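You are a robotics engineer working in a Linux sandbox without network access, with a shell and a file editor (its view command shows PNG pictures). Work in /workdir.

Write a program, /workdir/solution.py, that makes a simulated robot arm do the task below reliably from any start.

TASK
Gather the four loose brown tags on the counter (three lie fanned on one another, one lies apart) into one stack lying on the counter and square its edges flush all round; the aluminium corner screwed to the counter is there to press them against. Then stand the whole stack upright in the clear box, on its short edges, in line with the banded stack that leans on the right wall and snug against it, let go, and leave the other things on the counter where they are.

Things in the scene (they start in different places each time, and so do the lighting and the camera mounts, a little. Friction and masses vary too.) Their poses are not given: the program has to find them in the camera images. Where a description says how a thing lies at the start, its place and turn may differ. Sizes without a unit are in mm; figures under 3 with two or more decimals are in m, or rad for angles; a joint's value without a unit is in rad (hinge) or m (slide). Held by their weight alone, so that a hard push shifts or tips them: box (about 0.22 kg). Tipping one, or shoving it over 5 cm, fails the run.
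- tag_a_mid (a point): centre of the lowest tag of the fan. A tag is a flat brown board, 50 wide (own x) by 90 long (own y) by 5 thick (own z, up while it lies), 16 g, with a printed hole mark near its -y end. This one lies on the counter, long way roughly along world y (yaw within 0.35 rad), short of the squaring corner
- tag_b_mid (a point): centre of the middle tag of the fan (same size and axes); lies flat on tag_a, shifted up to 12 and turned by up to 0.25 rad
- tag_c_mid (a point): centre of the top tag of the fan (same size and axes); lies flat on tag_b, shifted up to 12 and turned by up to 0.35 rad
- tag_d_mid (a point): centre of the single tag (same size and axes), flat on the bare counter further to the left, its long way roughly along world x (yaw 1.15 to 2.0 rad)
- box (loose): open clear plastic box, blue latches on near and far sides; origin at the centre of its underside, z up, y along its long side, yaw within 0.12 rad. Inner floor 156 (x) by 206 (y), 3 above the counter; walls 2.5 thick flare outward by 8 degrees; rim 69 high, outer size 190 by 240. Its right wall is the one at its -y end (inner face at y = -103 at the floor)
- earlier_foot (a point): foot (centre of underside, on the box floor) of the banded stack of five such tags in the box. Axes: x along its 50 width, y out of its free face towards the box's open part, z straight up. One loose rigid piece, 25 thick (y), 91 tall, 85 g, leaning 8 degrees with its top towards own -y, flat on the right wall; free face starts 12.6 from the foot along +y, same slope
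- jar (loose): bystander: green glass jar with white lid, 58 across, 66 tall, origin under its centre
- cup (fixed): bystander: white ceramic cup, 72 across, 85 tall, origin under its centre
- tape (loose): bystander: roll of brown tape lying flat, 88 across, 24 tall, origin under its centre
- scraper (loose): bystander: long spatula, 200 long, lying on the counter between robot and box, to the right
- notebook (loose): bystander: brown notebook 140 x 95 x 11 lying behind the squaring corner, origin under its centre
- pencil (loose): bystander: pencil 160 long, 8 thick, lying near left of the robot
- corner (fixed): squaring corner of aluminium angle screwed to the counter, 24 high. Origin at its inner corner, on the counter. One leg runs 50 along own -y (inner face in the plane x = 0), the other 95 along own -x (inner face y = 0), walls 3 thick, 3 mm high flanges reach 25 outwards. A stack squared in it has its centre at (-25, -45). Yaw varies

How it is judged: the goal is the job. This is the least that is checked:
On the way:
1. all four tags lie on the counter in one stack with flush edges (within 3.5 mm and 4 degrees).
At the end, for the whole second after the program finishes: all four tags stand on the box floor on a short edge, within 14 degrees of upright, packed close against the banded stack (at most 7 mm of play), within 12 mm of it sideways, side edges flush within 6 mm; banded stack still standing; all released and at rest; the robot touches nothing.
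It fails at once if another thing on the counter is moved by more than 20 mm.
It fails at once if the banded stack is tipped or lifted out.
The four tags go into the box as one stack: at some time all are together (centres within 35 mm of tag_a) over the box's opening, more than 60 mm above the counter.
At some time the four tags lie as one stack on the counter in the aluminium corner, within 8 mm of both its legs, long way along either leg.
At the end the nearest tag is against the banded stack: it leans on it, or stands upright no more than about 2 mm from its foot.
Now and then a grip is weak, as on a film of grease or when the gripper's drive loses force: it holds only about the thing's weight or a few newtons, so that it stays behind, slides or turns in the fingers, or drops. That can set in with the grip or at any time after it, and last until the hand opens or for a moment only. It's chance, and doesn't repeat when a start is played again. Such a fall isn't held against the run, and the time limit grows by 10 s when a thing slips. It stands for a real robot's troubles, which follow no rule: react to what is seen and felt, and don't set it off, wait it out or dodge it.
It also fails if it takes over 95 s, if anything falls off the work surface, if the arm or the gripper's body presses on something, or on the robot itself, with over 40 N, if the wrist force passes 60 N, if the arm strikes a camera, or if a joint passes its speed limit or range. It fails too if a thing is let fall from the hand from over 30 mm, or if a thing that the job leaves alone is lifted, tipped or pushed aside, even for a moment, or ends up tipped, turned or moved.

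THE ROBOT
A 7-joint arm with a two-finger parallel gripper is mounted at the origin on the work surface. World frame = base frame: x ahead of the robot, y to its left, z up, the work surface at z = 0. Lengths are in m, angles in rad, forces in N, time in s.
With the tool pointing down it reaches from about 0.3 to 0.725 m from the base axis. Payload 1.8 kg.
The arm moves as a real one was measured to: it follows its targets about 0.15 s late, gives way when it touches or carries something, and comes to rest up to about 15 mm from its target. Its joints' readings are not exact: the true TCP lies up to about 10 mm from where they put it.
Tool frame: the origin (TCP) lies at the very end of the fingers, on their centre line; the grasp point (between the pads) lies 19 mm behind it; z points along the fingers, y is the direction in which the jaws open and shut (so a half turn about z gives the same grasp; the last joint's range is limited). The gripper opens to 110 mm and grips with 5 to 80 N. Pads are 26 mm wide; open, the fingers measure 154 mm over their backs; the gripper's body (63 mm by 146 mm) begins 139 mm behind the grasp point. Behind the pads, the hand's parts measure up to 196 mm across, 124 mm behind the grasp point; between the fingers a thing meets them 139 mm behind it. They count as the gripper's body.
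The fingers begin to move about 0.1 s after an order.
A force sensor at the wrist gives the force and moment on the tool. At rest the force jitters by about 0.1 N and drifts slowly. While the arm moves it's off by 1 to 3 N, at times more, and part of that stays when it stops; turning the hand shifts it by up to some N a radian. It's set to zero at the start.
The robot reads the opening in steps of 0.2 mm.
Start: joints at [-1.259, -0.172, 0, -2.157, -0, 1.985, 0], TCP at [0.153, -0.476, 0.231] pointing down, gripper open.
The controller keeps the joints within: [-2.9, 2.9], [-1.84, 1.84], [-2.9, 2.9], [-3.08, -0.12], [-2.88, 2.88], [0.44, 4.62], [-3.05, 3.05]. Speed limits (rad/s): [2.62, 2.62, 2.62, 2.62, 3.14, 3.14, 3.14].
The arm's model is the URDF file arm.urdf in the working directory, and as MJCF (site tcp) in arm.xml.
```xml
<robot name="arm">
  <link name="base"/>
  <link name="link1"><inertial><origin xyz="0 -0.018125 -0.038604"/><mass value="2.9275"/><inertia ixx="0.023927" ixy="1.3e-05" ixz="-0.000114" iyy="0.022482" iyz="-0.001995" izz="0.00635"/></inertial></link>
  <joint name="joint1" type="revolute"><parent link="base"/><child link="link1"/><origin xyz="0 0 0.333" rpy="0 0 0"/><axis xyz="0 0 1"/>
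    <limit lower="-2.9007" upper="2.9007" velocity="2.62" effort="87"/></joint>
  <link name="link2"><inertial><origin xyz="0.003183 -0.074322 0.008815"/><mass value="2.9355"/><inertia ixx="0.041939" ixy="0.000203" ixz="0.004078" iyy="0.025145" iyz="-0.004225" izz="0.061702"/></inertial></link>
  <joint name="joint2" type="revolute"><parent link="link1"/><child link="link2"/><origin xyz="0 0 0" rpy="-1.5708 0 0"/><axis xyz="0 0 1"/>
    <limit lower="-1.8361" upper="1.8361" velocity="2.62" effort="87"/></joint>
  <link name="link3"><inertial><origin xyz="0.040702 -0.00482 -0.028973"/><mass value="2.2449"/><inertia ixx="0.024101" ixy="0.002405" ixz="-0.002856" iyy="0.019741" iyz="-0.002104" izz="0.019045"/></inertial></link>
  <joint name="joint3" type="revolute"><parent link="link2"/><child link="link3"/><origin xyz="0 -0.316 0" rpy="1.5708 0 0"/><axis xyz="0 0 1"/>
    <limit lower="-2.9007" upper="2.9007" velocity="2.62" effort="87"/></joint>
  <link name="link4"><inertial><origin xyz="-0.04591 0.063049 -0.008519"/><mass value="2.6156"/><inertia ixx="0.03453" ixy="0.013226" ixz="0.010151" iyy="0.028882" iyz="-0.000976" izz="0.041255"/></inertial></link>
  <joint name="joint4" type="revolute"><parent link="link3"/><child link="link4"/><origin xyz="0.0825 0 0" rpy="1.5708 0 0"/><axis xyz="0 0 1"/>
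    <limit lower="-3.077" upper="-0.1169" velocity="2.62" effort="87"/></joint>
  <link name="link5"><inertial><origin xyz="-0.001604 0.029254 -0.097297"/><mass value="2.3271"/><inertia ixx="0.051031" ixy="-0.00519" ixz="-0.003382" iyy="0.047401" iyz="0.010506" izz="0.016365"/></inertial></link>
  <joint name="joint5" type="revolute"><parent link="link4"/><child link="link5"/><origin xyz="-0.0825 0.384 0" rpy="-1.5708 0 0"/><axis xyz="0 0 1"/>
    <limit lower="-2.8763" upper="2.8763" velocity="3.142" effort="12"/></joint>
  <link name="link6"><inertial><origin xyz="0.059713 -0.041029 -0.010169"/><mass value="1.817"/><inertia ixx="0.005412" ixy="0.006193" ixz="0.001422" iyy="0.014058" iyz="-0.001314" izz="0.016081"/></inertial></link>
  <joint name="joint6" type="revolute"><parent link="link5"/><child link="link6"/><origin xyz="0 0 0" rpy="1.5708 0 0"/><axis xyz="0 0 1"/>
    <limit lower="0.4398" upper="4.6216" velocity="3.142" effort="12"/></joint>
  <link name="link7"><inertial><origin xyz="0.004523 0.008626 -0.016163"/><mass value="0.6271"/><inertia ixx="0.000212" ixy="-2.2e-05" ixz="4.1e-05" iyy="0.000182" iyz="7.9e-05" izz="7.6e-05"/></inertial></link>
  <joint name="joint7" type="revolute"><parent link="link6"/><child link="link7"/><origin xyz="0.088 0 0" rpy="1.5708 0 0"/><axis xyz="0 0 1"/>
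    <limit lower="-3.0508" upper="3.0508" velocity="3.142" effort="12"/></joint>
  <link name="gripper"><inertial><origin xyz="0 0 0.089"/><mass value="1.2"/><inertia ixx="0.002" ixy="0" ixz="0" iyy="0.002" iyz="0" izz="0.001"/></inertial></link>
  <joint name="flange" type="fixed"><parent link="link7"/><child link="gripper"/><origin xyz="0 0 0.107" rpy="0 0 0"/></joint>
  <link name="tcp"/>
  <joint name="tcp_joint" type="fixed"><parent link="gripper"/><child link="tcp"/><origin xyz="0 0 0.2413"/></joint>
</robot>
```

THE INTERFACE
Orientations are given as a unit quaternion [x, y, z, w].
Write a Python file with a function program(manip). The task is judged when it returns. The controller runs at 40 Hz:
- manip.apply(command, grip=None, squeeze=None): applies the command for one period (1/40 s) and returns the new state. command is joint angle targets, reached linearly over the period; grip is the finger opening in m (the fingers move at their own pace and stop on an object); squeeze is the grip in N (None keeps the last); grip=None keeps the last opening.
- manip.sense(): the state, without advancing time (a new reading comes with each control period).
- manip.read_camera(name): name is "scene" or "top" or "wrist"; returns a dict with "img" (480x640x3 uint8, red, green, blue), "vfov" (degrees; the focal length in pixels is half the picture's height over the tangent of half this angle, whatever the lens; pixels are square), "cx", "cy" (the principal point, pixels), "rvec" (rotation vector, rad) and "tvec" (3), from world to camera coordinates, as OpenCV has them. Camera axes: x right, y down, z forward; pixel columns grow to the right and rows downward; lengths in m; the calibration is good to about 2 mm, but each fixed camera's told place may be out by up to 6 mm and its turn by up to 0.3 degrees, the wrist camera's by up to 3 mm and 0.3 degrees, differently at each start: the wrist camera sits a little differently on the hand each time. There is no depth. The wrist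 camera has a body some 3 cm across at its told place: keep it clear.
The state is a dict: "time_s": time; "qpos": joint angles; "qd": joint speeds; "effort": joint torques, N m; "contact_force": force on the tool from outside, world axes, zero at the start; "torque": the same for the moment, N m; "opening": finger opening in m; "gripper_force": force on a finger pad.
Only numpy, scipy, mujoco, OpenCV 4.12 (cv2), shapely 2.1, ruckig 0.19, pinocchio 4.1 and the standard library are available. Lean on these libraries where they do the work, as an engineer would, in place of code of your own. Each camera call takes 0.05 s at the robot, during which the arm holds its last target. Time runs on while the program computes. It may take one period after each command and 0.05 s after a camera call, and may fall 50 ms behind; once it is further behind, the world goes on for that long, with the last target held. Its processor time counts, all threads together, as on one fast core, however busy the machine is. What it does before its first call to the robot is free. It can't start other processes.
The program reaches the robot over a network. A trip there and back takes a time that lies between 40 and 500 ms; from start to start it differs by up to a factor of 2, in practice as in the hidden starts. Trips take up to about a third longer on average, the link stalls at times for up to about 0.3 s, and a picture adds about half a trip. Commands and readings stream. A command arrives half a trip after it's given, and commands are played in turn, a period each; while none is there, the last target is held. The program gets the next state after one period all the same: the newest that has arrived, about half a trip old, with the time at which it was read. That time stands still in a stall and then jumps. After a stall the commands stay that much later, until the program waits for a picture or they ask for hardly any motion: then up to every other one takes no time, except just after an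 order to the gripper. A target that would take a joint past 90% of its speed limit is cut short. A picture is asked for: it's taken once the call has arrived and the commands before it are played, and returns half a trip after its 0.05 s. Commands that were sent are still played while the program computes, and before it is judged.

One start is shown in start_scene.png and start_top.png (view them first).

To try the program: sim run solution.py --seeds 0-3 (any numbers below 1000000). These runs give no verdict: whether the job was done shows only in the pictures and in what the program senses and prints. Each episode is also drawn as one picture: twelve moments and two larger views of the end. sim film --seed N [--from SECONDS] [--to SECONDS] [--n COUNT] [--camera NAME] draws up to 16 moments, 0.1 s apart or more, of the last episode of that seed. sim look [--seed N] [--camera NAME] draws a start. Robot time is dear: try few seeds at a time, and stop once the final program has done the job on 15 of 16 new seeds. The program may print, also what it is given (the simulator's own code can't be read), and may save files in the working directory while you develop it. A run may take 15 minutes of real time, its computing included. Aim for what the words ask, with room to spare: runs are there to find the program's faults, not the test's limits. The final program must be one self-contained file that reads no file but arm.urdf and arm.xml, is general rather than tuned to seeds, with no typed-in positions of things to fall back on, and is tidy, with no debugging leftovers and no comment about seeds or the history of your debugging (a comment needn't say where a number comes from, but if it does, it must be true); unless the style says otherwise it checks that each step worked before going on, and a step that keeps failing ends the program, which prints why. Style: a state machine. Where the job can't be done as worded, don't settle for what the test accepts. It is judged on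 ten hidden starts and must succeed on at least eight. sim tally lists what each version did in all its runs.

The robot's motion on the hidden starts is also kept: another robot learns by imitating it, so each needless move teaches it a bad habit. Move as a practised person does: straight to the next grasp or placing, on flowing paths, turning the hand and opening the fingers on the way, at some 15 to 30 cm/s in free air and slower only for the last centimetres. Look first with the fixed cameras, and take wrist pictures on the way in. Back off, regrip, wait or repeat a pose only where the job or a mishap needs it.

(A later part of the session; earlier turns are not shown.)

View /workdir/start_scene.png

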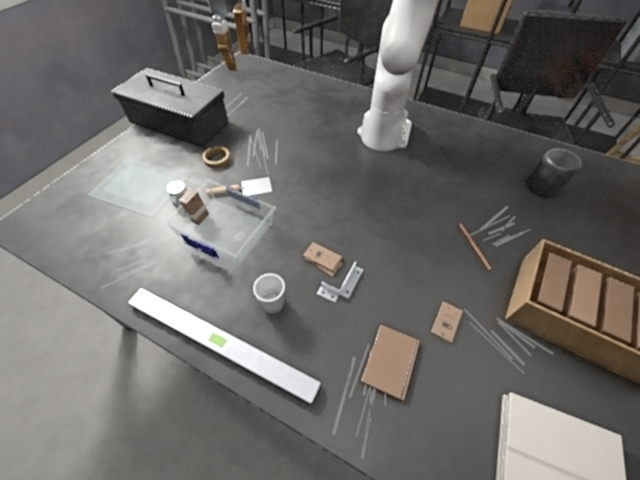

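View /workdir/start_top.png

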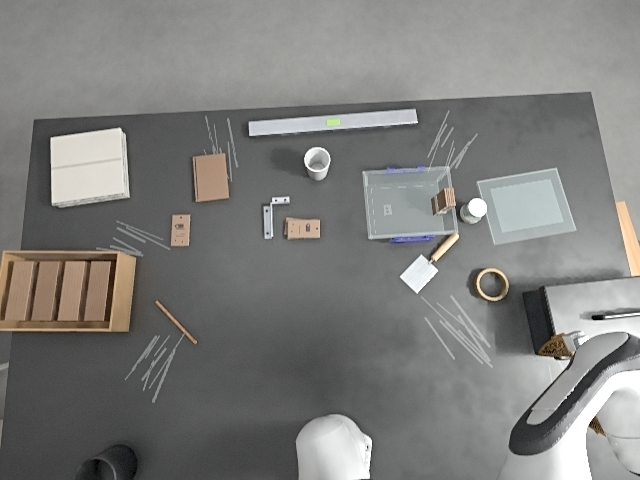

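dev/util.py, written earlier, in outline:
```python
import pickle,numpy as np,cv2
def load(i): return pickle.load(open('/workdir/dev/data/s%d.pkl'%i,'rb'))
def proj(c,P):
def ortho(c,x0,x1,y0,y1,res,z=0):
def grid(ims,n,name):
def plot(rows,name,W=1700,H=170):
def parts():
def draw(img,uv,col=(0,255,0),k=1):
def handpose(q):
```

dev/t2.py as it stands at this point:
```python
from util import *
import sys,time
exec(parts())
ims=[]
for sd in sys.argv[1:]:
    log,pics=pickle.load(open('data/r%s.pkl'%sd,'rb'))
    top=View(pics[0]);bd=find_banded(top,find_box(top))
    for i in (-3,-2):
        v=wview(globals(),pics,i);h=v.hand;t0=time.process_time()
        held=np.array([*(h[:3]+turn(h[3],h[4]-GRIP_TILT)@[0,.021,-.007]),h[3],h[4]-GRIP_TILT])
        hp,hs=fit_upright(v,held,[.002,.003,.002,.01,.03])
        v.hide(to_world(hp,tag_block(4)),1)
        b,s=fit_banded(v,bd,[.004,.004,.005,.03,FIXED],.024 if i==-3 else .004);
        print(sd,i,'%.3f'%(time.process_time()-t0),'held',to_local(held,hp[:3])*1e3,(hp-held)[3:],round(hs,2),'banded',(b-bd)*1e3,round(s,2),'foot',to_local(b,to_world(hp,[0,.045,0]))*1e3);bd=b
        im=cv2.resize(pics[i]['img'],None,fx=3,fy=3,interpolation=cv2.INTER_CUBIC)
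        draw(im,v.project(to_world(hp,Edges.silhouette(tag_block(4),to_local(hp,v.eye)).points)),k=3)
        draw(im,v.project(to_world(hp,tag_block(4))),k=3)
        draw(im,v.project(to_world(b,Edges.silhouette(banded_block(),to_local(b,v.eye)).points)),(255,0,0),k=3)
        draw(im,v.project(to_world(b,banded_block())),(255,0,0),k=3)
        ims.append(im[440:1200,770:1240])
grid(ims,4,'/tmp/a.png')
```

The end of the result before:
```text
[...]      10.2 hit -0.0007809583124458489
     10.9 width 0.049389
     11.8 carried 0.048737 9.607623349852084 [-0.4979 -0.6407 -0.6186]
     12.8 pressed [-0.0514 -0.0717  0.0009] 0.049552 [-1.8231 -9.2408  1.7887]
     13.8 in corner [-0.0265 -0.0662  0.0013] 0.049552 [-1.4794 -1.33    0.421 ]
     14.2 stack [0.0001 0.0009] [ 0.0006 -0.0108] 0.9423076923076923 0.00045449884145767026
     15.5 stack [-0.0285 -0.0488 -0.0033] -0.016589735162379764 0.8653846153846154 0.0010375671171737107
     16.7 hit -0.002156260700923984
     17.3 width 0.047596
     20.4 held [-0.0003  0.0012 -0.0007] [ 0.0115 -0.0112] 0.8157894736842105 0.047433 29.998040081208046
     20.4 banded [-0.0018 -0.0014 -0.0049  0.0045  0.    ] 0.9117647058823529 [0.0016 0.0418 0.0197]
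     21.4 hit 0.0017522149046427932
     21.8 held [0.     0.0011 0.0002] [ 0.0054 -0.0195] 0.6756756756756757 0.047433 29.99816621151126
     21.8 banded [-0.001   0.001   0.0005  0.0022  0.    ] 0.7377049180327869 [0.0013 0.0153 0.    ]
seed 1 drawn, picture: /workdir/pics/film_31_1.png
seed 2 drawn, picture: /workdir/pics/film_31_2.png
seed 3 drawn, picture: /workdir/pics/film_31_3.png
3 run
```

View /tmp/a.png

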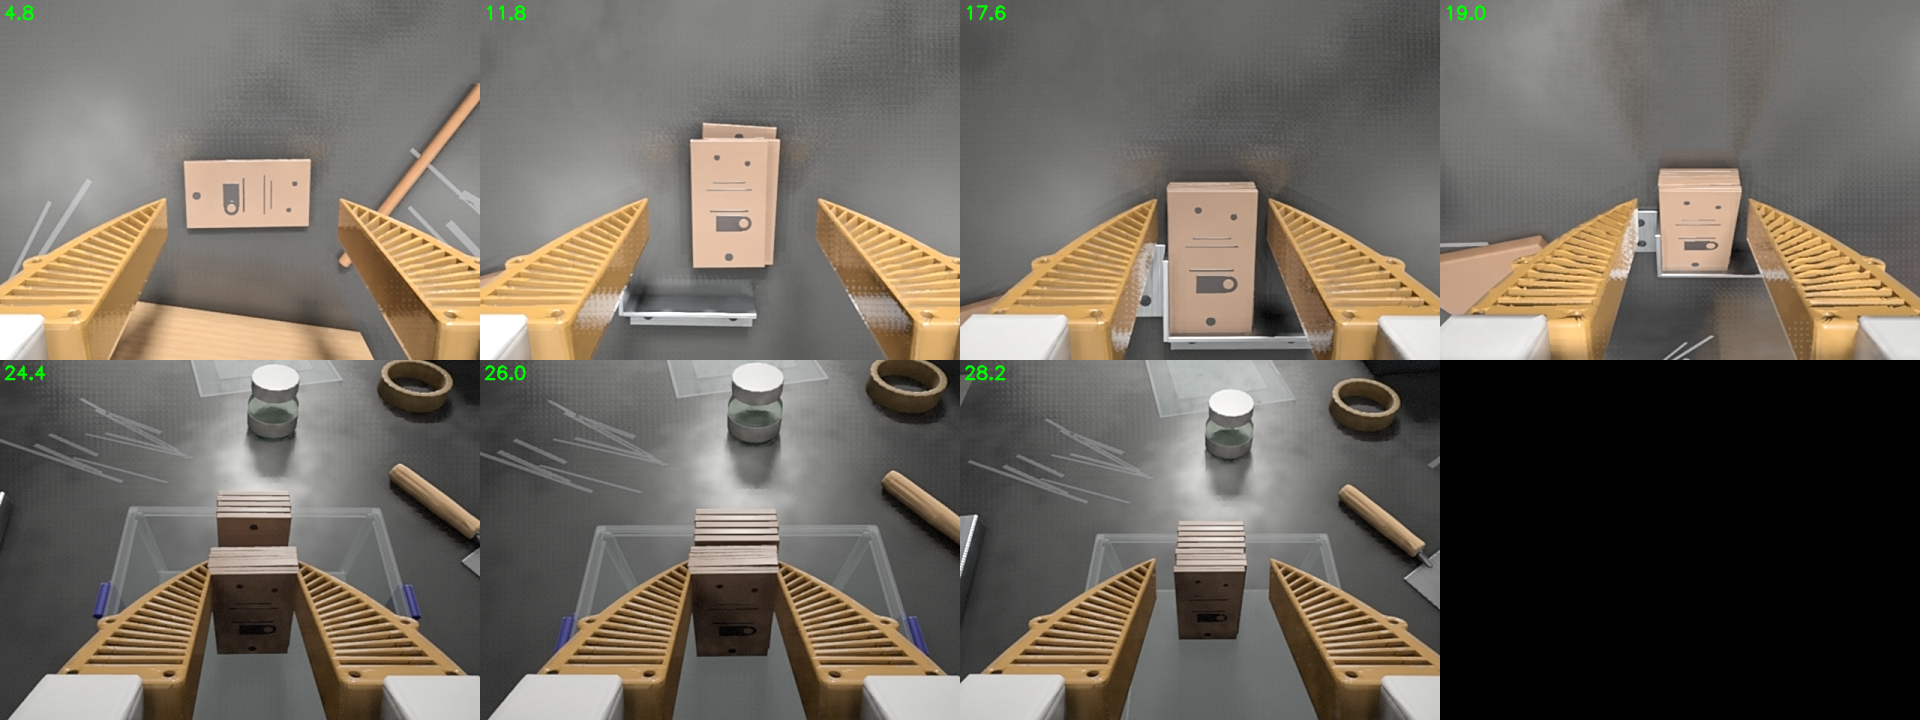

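```bash
cd /workdir/dev; sed -i 's/for i in (-3,-2):/for i in (-3,-2,-1):/; s/grid(ims,4/grid(ims,3/; s/im\[440:1200,770:1240\]/im[520:1200,720:1320]/' t2.py; python t2.py 1 2 3; python - <<'E'
from util import *
exec(parts())
for i in range(8):
    d=load(i);v=View(d['wrist']);h,_=handpose(d['s']['qpos']);e=finger_edges(d['s']['opening'])
    db=[.003,.003,.003,.02,FIXED]
    s=fit_edges(v,[(e,np.minimum(v.tint,.4))],h,db,(14,6))[0];s,su=fit_edges(v,[(e,v.warmth)],s,db,(3,2));s2,su2=fit_edges(v,[(e,v.light)],s,db,(2,1.5),True);print(to_local(h,s[:3]),s[3]-h[3],su,to_local(h,s2[:3]),s2[3]-h[3],su2)
E
```

View /tmp/a.png

```text
1 -3 0.036 held [-0.3638  0.8068  0.3477] [ 0.0142 -0.0184] 1.0 banded [ 11.8746 -13.6828  -5.5939  27.0341   0.    ] 0.87 foot [ 2.3564 45.6057 22.7199]
1 -2 0.014 held [-0.5247 -2.5076  3.4627] [ 0.0138 -0.0112] 0.83 banded [-1.1803 -0.2386 -0.8551 -2.2751  0.    ] 0.81 foot [ 1.9664 21.4625  8.6423]
1 -1 0.014 held [1.1879 5.2077 1.2125] [0.0091 0.1171] 0.66 banded [ 0.6384 -3.043  -2.4009  5.4742  0.    ] 0.82 foot [ 2.449  62.4505 53.8675]
2 -3 0.038 held [-0.5203  1.4184  1.9247] [ 0.0127 -0.0206] 0.96 banded [-0.1586 -5.7623 -1.5393  8.5912  0.    ] 0.81 foot [ 0.6717 46.9238 17.5279]
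2 -2 0.016 held [-0.8666 -3.8164  6.2136] [ 0.0116 -0.0153] 0.84 banded [-1.0141 -0.7715 -2.2771  3.3659  0.    ] 0.86 foot [ 1.5586 22.4088 10.5093]
2 -1 0.015 held [-3.1555 -3.3028  1.5064] [ 0.0038 -0.064 ] 0.55 banded [ 1.614   1.9358  3.5414 -7.137  -0.    ] 0.83 foot [-3.4015 41.9909 54.0096]
3 -3 0.036 held [-0.3183  1.9144 -0.8534] [ 0.0114 -0.0103] 0.82 banded [ 4.755   0.1187 -4.0439 19.8356  0.    ] 0.91 foot [ 1.612  41.8257 19.6666]
3 -2 0.014 held [-0.25    0.9679 -0.6412] [0.0083 0.0007] 0.86 banded [-0.8128 -0.3588 -1.2838  5.2632  0.    ] 0.81 foot [ 1.2744 17.7699  3.9716]
3 -1 0.014 held [-3.3695 -4.3736 -1.4603] [ 0.0045 -0.0763] 0.55 banded [ 1.3901  2.7331  3.2281 -9.8675 -0.    ] 0.93 foot [-4.487  42.8163 55.0777]
[0.0014 0.0019 0.0016] 0.009386087281634425 0.9903846153846154 [0.0014 0.0016 0.0014] 0.016730898274967876 0.9807692307692307
[0.0036 0.0009 0.0013] -0.009284157371143076 1.0 [0.0036 0.0024 0.001 ] 0.00206428519567442 1.0
[0.0011 0.0021 0.0006] -0.004651817014780069 1.0 [0.001  0.0014 0.0006] -0.014012483457987446 0.8942307692307693
[0.002  0.0002 0.0023] 0.002093865171142739 1.0 [0.0018 0.0005 0.0021] 0.0019262017015250765 0.9134615384615384
[ 0.0019 -0.0003 -0.0013] 0.0012601769314394273 0.9903846153846154 [ 0.0018  0.0001 -0.0014] 0.00426711342335695 0.9038461538461539
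[ 0.0008 -0.0018 -0.0008] -0.009451384420399167 1.0 [ 0.0008 -0.0009 -0.0009] -0.005175658606086597 0.9807692307692307
[0.0012 0.0005 0.0027] 0.007594591574972609 1.0 [0.0011 0.001  0.0027] 0.0022474050895054387 0.9711538461538461
[0.0027 0.0005 0.0017] 0.005054134703700253 0.9807692307692307 [ 0.0026 -0.0004  0.0014] 0.005552661864678676 0.8269230769230769
```

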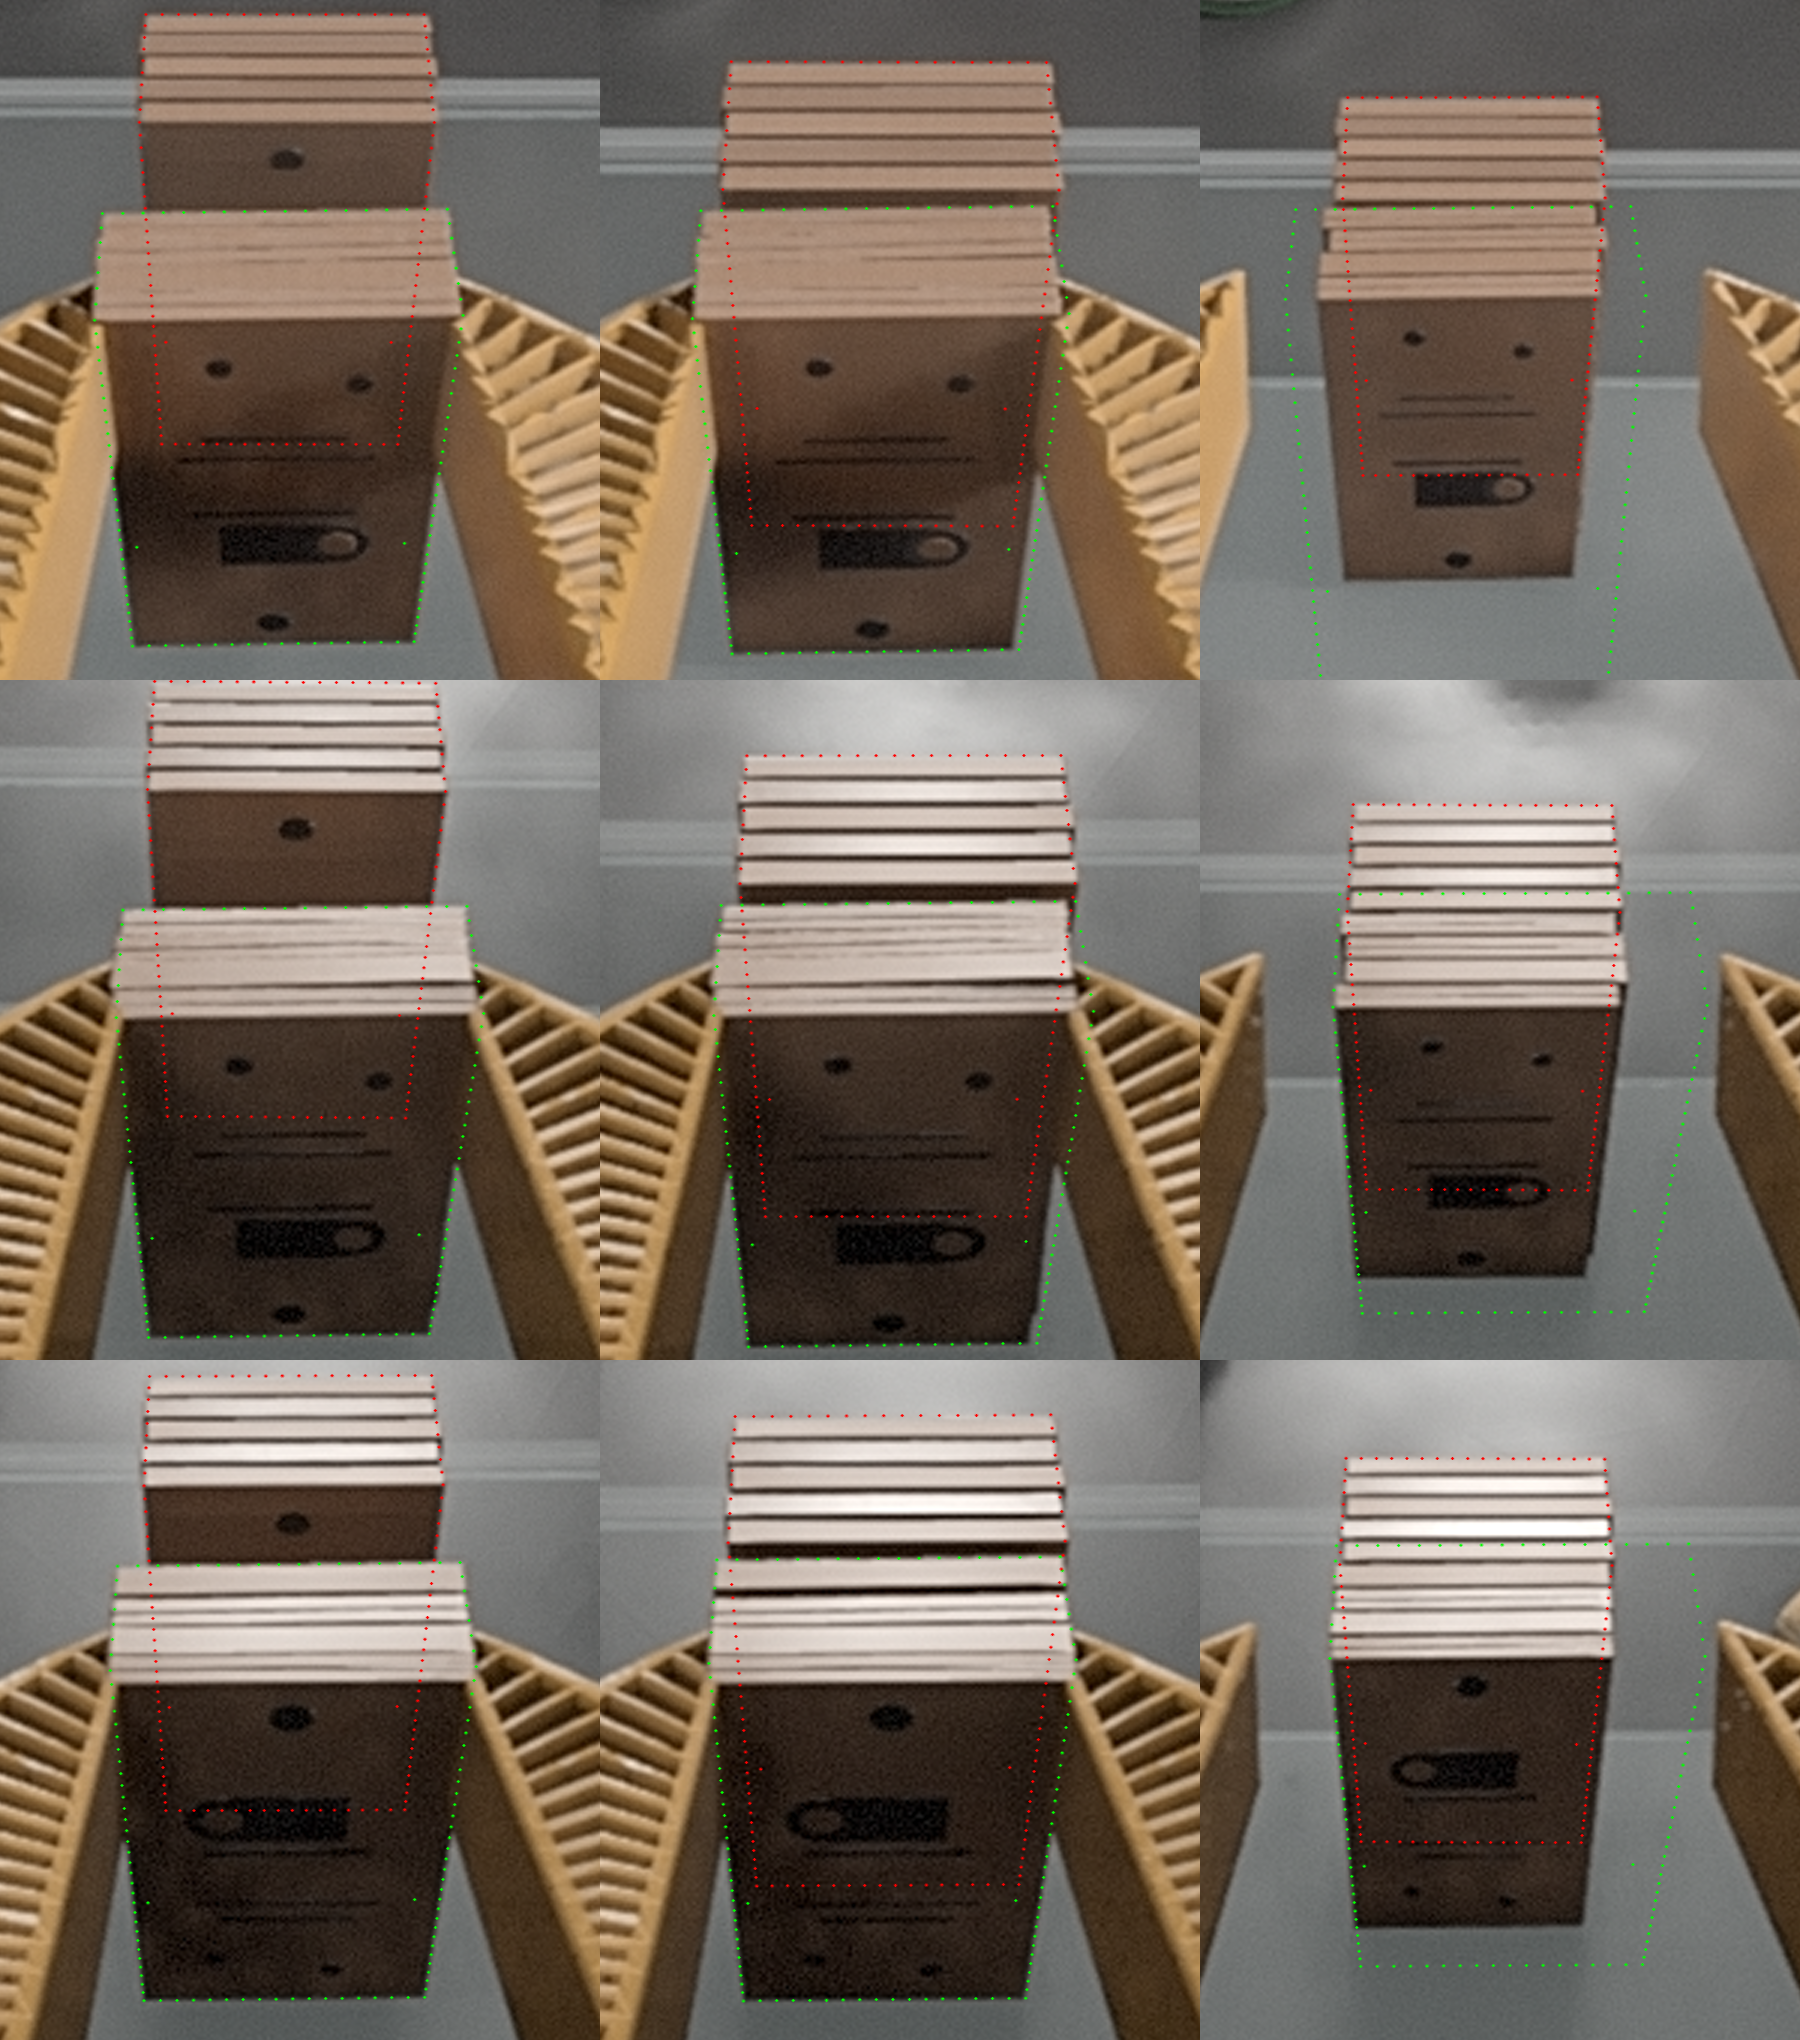

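```bash
cd /workdir/dev; python - <<'E'
from util import *
exec(parts())
ims=[]
for i in range(20):
    top=View(load(i)['top']);m=top.brown();bl=top.blobs(m,.005,.0035)
    tag=max([b for b in bl if b.area<.008 and on_counter(b.centre)],key=lambda b:b.centre[1]);p=tag.pose();p[3]%=np.pi
    backs = to_world(p, block((-0.065, 0.065), (-0.003, 0.023), [0]))
    r=[]
    for mm in (m,m*(top.warmth>12),m*(top.tint>.22)):
        r.append(min([np.linalg.norm(b.outline[:,None,:2]-backs[:,:2],axis=2).min() for b in top.blobs(mm,0,.025)]+[9]))
    print(i,p[:2],np.round(r,3))
    if i in(1,2,6,7,11,15):
        im=load(i)['top']['img'].copy();im[m*(top.warmth>12)>0,2]=255;im[m>0,1]=255;ims.append(cv2.resize(im[200:380,60:220],None,fx=2,fy=2))
grid(ims,6,'/tmp/a.png')
E
```

View /tmp/a.png

```text
0 [0.5963 0.3253] [0.145 0.145 0.148]
1 [0.4516 0.4716] [0.009 0.009 0.001]
2 [0.4225 0.4302] [0.012 0.012 0.032]
3 [0.5    0.3937] [0.055 0.055 0.06 ]
4 [0.5282 0.302 ] [0.148 0.148 0.152]
5 [0.421  0.3462] [0.098 0.098 0.112]
6 [0.5697 0.4321] [0.063 0.063 0.066]
7 [0.4808 0.4608] [0.009 0.008 0.005]
8 [0.4994 0.3686] [0.077 0.078 0.085]
9 [0.5033 0.3238] [0.112 0.132 0.135]
10 [0.5087 0.4168] [0.034 0.034 0.04 ]
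11 [0.5303 0.4627] [0.001 0.001 0.003]
12 [0.5849 0.3827] [0.091 0.091 0.095]
13 [0.486  0.3399] [0.113 0.113 0.118]
14 [0.3937 0.3351] [0.116 0.128 0.13 ]
15 [0.4384 0.4261] [0.033 0.034 0.039]
16 [0.5017 0.3684] [0.077 0.077 0.083]
17 [0.4999 0.4032] [0.054 0.054 0.06 ]
18 [0.3858 0.3148] [0.142 0.144 0.15 ]
19 [0.4943 0.3993] [0.057 0.059 0.063]
```

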